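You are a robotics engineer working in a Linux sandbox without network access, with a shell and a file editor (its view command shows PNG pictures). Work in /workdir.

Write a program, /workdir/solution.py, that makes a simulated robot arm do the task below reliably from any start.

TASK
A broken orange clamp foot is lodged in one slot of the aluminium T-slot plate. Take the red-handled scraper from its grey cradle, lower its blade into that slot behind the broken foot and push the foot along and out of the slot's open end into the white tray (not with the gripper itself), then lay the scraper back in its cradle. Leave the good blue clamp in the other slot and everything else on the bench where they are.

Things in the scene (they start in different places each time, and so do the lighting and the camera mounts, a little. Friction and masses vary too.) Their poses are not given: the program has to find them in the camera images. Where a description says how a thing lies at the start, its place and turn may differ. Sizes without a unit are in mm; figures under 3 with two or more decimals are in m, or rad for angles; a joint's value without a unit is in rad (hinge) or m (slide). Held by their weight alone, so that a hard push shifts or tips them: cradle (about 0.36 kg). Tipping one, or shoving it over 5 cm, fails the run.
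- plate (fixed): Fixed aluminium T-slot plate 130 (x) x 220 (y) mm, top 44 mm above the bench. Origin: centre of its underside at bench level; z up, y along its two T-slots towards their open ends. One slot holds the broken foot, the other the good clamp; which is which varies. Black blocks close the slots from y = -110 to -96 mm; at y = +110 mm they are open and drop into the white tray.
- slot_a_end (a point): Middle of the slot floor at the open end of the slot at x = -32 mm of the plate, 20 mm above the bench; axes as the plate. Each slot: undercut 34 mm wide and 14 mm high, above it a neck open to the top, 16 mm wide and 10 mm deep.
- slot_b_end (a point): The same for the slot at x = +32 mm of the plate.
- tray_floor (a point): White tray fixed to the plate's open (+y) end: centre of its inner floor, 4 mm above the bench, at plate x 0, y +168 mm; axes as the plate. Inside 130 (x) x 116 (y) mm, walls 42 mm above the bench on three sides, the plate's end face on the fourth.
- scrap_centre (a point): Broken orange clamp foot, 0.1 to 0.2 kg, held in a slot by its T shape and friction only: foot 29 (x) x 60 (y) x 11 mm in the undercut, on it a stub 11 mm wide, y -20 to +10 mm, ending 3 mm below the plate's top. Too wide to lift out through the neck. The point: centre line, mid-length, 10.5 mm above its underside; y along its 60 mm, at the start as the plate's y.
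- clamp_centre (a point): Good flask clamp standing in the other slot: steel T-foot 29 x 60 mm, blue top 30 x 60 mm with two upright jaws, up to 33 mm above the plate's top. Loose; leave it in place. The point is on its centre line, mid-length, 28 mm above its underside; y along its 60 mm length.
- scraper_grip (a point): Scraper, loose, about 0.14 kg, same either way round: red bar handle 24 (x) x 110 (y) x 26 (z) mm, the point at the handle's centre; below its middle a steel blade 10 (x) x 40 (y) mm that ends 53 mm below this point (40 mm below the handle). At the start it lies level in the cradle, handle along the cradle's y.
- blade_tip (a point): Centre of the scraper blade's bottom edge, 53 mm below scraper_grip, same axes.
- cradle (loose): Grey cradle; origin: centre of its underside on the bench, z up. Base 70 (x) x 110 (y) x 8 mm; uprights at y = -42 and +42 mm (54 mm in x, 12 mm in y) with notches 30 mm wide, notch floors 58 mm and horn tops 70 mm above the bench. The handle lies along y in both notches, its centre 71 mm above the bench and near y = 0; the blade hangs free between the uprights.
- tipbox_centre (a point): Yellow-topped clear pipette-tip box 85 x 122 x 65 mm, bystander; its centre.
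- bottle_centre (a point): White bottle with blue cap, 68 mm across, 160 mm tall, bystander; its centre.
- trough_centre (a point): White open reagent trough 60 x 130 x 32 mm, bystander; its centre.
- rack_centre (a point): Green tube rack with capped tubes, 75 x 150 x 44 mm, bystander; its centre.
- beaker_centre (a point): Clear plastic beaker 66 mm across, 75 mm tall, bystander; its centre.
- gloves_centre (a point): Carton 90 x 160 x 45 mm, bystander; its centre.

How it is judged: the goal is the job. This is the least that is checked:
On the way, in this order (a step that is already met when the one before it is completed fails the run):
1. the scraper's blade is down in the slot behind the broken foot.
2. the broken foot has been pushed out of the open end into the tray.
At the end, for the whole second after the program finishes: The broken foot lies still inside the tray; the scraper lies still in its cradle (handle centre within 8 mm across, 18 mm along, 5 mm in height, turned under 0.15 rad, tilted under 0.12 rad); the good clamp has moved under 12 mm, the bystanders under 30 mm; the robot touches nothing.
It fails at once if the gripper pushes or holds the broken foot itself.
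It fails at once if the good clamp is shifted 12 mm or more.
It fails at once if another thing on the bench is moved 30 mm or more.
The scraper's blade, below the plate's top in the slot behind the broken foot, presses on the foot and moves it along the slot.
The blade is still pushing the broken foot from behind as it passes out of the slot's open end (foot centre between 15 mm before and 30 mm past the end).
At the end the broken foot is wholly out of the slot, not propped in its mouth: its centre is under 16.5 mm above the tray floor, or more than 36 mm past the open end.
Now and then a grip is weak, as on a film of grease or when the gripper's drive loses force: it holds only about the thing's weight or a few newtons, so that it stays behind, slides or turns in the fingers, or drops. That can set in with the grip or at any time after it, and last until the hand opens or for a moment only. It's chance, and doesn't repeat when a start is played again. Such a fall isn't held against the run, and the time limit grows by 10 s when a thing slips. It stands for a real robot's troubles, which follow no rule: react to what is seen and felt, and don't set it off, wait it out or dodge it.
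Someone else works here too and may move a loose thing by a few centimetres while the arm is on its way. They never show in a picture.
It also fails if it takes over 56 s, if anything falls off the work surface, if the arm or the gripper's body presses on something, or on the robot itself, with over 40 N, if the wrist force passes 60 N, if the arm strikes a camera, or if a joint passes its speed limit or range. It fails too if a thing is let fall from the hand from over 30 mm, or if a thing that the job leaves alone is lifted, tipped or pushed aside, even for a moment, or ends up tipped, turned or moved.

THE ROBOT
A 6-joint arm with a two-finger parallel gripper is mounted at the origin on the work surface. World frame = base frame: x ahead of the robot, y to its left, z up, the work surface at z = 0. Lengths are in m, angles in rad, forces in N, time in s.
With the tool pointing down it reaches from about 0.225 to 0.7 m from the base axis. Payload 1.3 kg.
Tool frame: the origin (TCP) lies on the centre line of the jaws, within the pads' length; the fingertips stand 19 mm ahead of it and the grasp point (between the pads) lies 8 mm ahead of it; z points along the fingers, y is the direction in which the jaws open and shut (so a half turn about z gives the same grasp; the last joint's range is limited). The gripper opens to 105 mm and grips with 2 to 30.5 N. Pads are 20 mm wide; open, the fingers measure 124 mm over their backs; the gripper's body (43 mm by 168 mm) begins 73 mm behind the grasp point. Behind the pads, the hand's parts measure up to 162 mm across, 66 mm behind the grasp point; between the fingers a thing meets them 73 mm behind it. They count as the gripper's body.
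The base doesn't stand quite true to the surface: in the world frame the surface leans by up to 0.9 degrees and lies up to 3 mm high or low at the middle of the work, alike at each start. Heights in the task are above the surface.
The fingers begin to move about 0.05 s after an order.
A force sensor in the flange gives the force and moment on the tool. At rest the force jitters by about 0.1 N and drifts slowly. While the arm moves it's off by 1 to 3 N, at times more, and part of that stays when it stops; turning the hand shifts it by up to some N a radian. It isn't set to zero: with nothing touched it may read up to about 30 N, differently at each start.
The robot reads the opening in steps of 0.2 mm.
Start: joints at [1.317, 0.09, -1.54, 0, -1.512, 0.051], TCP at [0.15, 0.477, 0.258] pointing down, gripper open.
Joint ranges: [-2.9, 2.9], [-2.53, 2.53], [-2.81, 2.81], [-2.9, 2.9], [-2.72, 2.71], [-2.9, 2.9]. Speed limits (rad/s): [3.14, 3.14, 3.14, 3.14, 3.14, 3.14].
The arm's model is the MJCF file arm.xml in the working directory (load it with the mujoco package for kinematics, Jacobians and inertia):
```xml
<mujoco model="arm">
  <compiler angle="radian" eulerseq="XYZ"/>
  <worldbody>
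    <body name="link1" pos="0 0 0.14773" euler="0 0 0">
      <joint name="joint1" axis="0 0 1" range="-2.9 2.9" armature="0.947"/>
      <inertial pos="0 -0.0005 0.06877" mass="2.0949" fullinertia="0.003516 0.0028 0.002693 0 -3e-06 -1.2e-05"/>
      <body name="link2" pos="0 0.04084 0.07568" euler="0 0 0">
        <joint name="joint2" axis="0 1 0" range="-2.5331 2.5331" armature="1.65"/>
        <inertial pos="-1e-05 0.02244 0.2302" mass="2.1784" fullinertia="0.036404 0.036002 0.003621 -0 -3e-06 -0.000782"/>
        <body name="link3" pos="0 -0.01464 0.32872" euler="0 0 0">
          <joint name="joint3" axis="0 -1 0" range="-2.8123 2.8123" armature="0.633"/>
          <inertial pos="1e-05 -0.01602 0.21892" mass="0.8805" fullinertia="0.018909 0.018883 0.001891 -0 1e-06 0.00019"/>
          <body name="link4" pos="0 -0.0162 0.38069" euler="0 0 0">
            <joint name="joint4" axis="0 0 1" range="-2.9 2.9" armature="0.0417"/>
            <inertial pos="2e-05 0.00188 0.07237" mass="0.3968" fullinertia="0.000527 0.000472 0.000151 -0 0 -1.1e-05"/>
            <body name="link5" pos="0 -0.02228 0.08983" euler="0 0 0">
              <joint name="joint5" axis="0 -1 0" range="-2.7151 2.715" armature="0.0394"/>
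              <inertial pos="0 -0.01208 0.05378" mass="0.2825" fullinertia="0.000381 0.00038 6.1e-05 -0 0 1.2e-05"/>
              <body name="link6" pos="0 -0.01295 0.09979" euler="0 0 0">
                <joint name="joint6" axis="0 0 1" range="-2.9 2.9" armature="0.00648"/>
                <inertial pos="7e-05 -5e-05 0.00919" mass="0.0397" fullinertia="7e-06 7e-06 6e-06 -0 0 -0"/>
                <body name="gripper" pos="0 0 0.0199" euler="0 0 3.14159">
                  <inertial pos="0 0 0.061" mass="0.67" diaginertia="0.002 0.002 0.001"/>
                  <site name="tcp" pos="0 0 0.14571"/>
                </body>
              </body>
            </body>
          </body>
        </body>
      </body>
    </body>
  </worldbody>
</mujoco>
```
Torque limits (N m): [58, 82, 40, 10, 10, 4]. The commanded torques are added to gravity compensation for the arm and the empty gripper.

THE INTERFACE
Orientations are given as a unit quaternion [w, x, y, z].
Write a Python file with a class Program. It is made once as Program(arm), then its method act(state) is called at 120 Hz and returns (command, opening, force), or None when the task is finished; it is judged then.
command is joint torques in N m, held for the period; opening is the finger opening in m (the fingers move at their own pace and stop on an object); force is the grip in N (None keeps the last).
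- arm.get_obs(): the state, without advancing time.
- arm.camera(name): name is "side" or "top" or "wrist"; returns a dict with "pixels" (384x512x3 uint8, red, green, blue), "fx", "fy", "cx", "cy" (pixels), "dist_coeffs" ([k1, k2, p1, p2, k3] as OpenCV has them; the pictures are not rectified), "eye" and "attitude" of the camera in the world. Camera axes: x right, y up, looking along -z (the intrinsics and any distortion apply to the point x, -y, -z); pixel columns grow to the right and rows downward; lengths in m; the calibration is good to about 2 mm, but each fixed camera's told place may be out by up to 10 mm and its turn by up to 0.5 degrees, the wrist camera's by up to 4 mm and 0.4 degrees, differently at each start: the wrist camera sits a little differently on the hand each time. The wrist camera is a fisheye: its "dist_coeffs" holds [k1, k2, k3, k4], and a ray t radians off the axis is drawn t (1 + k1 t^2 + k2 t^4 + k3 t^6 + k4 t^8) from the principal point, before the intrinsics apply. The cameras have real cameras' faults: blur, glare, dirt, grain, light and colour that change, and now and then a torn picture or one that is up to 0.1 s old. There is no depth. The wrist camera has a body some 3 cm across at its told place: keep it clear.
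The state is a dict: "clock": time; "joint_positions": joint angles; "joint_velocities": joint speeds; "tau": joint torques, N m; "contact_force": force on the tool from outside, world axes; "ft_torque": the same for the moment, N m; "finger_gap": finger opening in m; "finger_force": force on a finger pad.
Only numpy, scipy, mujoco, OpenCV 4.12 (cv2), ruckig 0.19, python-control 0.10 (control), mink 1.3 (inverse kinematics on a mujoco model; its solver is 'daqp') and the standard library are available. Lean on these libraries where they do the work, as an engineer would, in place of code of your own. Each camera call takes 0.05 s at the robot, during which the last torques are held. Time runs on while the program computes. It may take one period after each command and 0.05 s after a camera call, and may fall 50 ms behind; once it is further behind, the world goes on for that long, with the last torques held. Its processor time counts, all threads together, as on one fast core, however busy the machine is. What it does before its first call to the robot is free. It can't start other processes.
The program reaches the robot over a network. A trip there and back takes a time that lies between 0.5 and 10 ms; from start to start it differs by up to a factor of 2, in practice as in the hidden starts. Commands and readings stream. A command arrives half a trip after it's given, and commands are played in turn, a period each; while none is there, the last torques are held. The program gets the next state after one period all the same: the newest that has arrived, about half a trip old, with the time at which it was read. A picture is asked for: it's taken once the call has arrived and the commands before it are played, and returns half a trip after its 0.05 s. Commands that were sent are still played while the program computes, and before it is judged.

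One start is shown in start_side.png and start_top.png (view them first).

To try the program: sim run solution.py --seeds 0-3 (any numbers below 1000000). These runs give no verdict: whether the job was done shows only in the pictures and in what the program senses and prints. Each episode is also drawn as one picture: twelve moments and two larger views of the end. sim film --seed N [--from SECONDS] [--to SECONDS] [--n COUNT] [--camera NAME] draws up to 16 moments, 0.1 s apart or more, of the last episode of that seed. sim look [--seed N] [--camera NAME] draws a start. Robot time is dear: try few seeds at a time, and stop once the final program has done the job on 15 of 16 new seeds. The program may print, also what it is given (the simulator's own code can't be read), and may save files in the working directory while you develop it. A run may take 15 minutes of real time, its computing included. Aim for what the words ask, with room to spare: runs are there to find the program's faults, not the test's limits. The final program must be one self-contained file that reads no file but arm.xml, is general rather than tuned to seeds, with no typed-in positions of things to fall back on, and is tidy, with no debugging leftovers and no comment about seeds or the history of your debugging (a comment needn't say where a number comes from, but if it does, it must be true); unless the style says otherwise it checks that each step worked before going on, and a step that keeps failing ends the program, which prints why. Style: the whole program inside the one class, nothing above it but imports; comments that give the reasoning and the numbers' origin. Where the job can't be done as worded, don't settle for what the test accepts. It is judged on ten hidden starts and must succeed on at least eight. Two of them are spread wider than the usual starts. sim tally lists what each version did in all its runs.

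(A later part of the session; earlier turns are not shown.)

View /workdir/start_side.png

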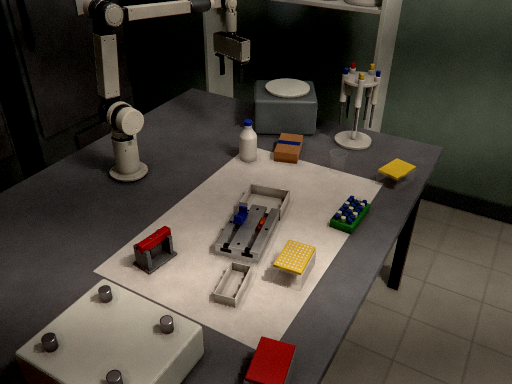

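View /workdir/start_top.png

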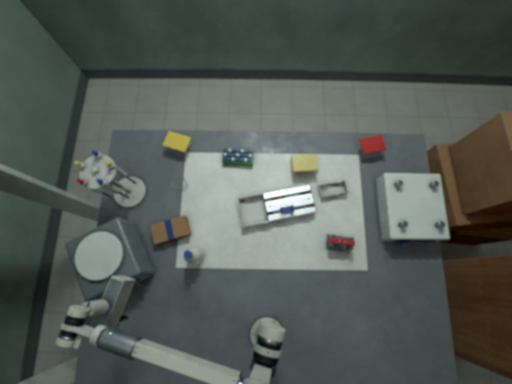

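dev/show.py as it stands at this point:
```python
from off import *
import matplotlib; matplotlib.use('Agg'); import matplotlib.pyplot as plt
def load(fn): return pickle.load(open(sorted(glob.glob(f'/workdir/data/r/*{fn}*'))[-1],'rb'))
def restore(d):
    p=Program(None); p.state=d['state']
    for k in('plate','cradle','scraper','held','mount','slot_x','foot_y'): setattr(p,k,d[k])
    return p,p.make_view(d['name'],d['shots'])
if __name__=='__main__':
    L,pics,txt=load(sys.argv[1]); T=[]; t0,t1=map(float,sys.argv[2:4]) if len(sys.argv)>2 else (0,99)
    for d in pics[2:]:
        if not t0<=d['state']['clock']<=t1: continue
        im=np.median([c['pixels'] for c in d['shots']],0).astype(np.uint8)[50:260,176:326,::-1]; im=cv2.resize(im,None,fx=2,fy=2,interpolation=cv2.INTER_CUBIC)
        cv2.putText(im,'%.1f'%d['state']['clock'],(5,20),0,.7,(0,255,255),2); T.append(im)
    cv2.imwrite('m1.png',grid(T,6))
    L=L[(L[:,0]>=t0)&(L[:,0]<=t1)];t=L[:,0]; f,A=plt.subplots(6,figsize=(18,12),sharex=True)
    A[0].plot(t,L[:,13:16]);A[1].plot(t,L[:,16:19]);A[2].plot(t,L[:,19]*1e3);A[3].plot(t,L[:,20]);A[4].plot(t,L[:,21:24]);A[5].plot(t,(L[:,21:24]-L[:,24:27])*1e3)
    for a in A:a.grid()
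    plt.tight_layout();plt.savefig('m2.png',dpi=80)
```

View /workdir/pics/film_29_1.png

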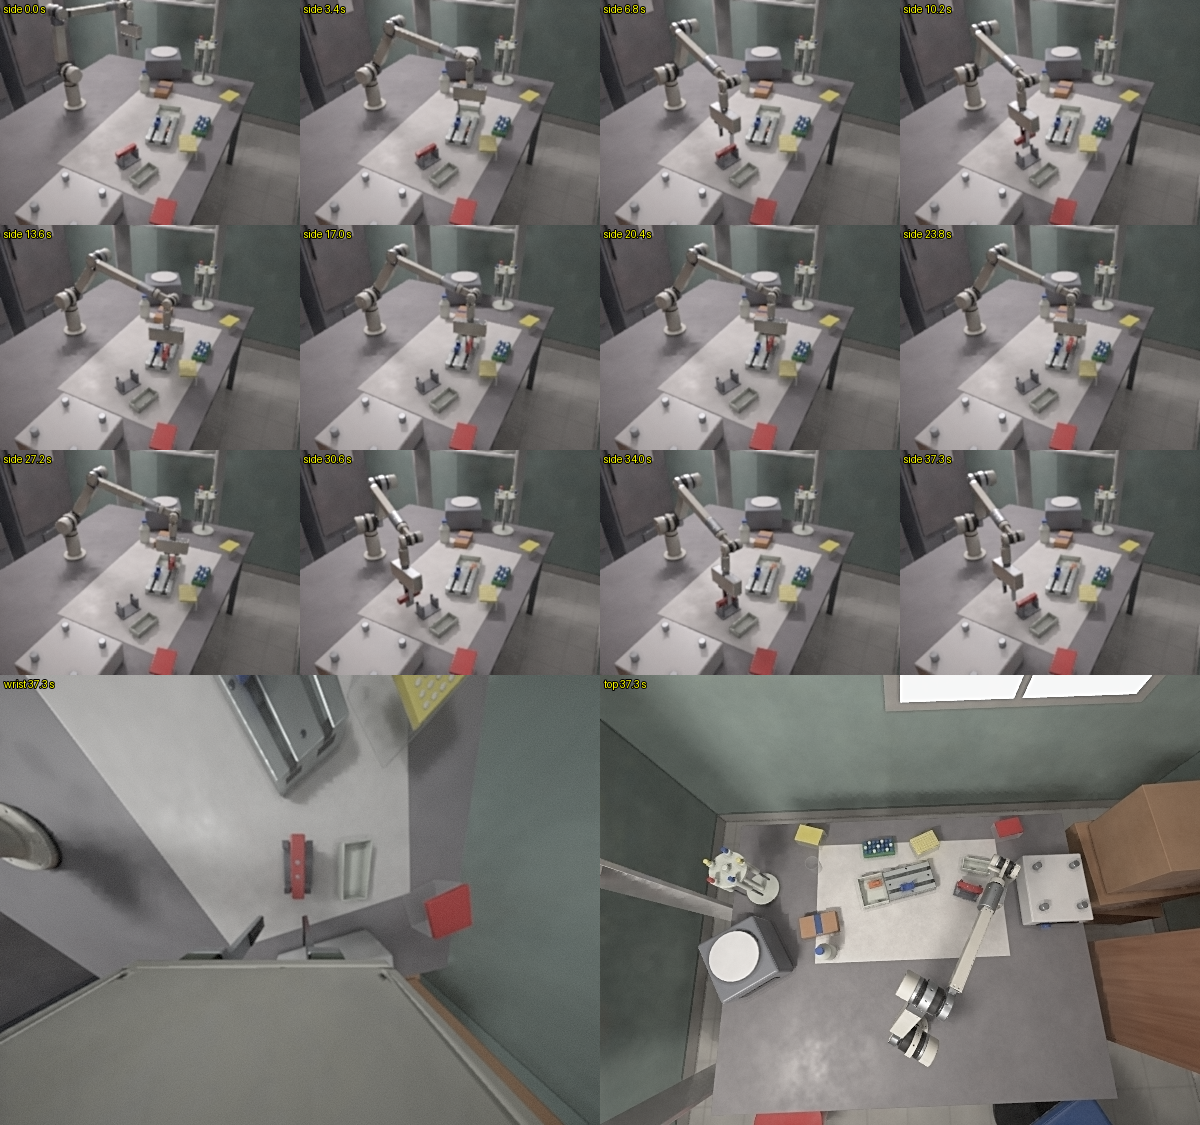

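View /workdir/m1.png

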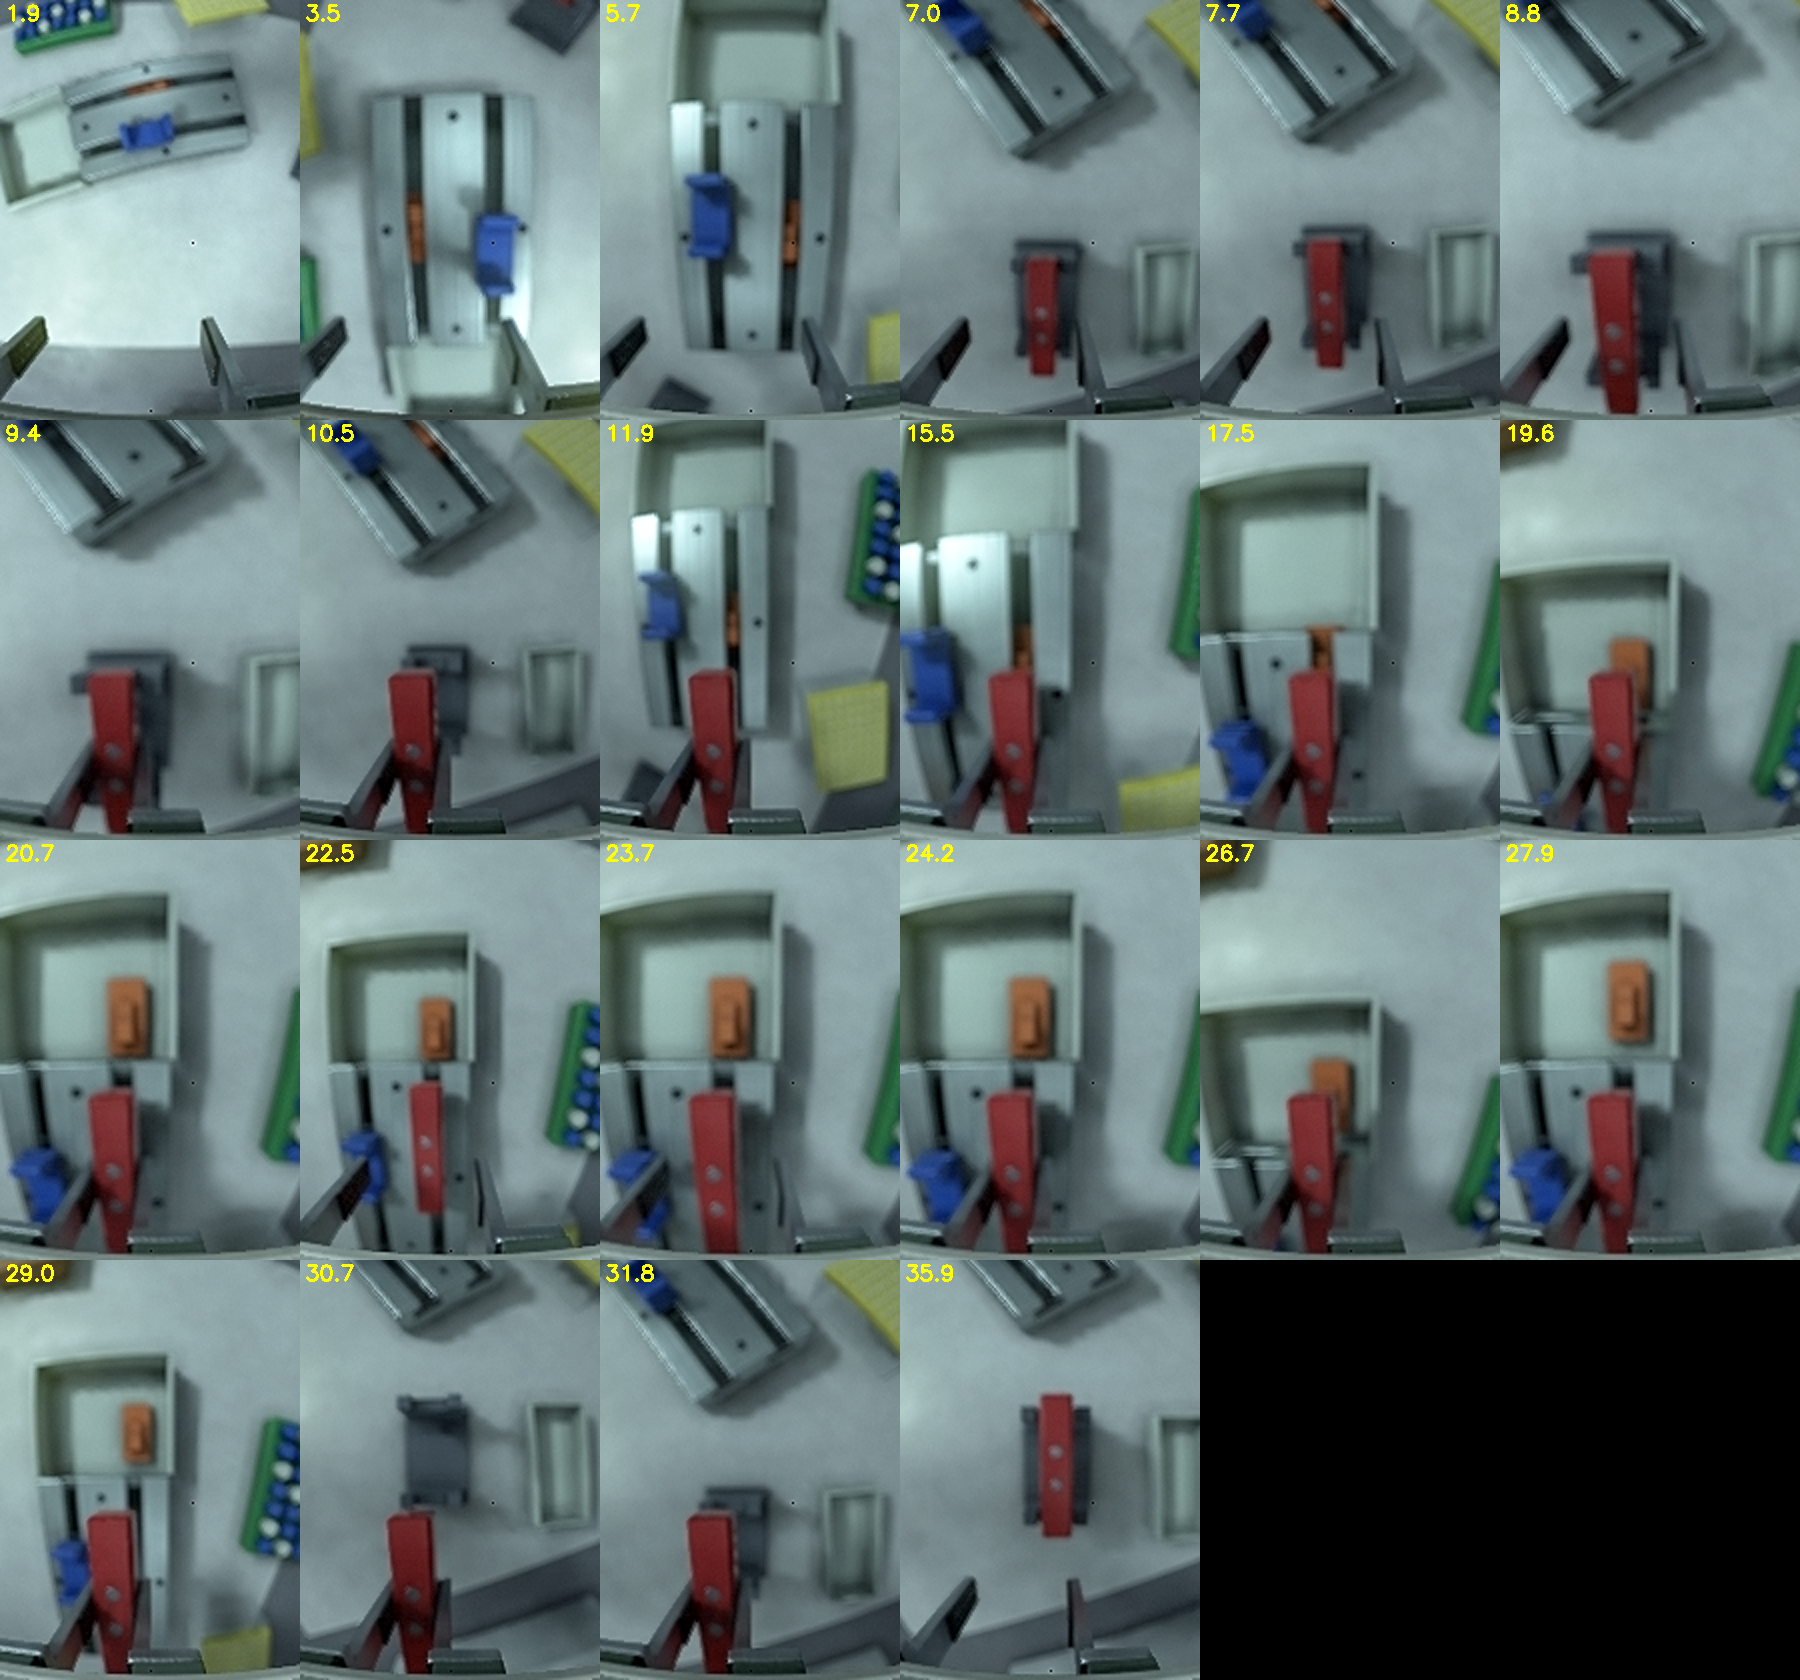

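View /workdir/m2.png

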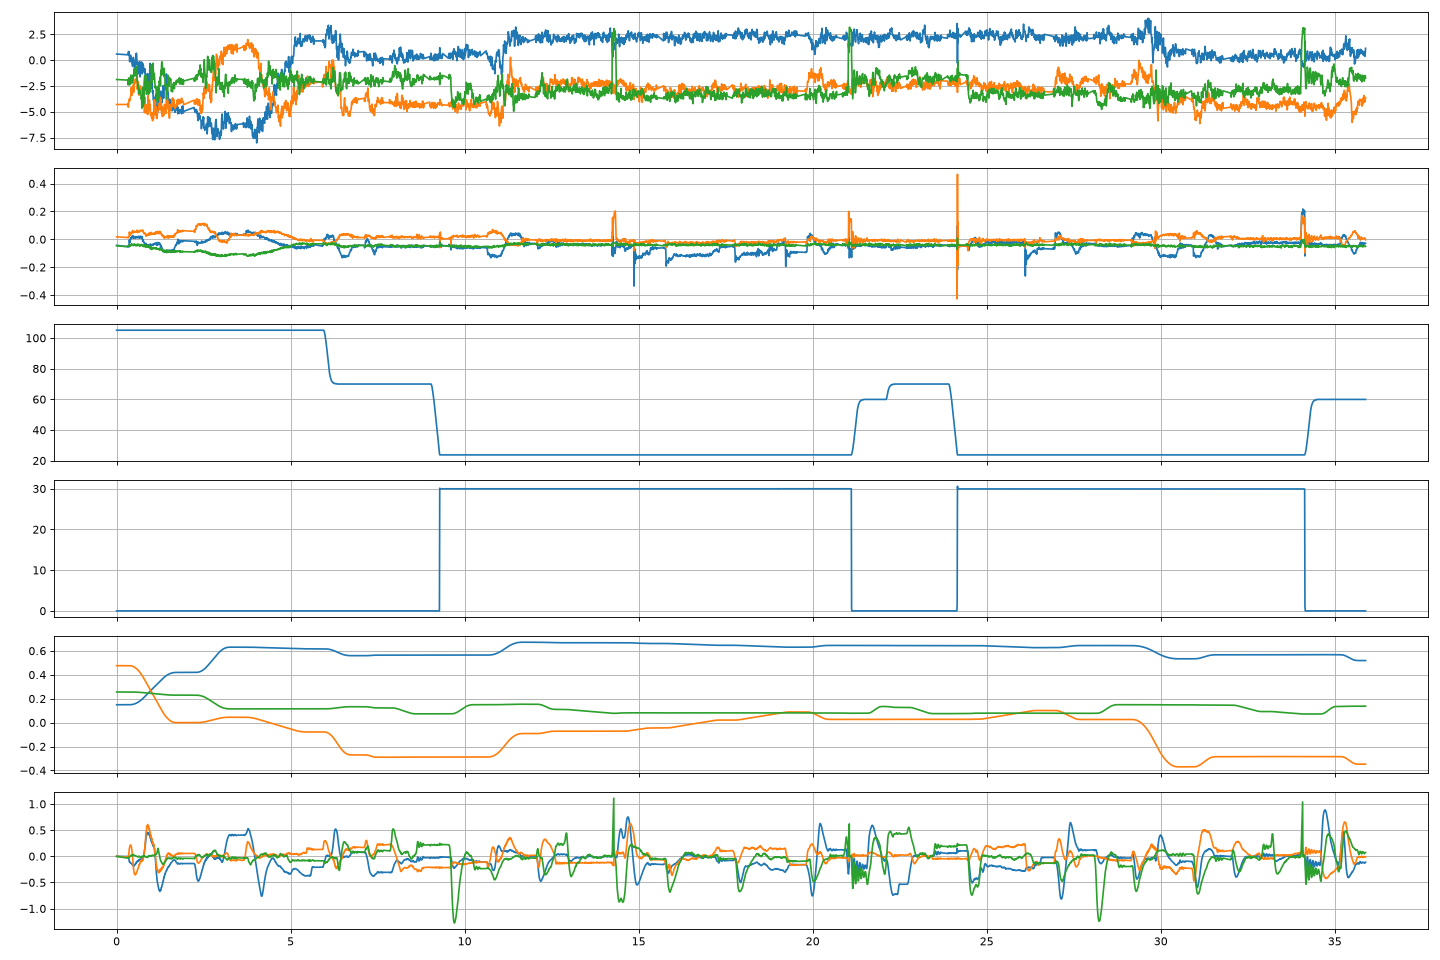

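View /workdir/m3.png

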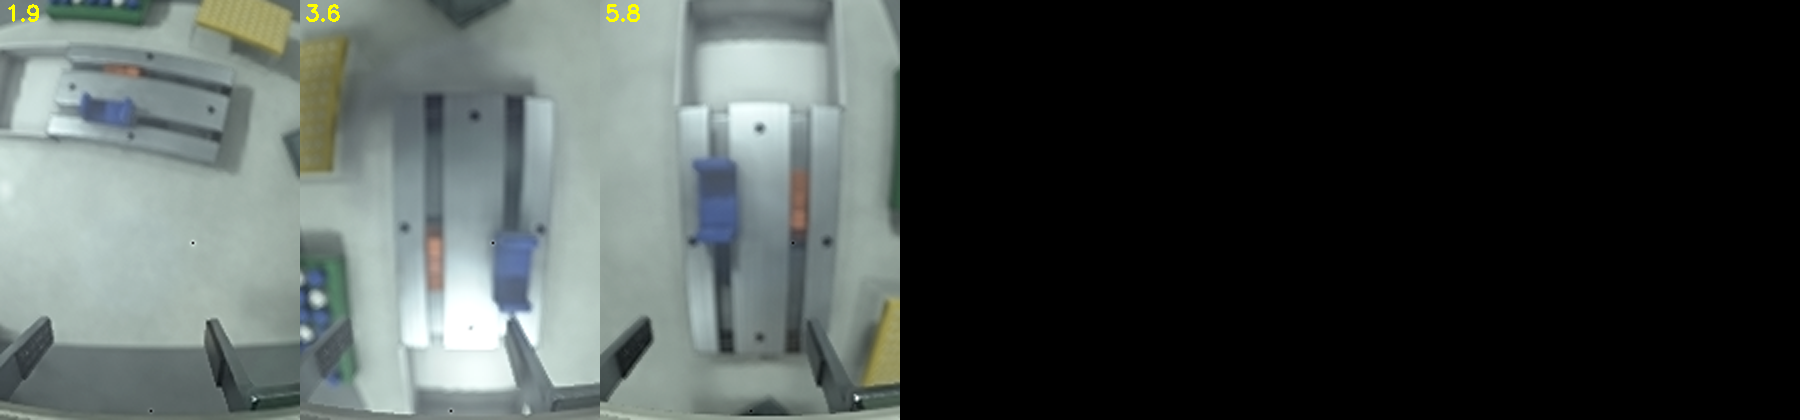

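```bash
cd /workdir; cat > dev/riv.py <<'E'
from show import *
L,pics,txt=load('642507'); acc=[]
X,Y=np.meshgrid(np.arange(-20,20.1,.125),np.arange(62,-62.1,-.125)); G=np.stack([X,Y,0*X+13],-1)/1e3
for d in pics:
    if min(abs(d['state']['clock']-t) for t in(7.7,8.8,22.5,23.7,35.9))<.15:
        p,v=restore(d); s=p.see_scraper(v); im=p.sample(v.red_edge,p.project(v,p.apply(s,G))); im=cv2.cvtColor(np.clip(im/im.max()*255,0,255).astype(np.uint8),8)
        for x in(-12,0,12): im[::6,(x+20)*8]=(0,0,255)
        for y in(-55,-12,12,55): im[(62-y)*8,::6]=(0,0,255)
        acc.append(im)
cv2.imwrite('m1.png',np.hstack(acc))
E
python dev/riv.py
```

View /workdir/m1.png

```text
  7.7 s  scraper [ 0.5648 -0.288   0.0683 -0.3599  0.0056  0.0007] score 0.97 support 1.00 overlap 0.93
  8.8 s  scraper [ 0.5653 -0.287   0.0683  2.7789 -0.0056 -0.0007] score 0.79 support 1.00 overlap 0.92
 22.5 s  scraper [ 0.6445  0.0265  0.0702  0.2356  0.0051 -0.0026] score 0.98 support 1.00 overlap 0.91
 23.7 s  scraper [ 0.6441  0.0264  0.0702 -2.9238 -0.0051  0.0025] score 0.79 support 1.00 overlap 0.94
 35.9 s  scraper [ 0.5673 -0.2845  0.0683 -0.3517  0.0056  0.0006] score 0.98 support 0.97 overlap 0.90
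```

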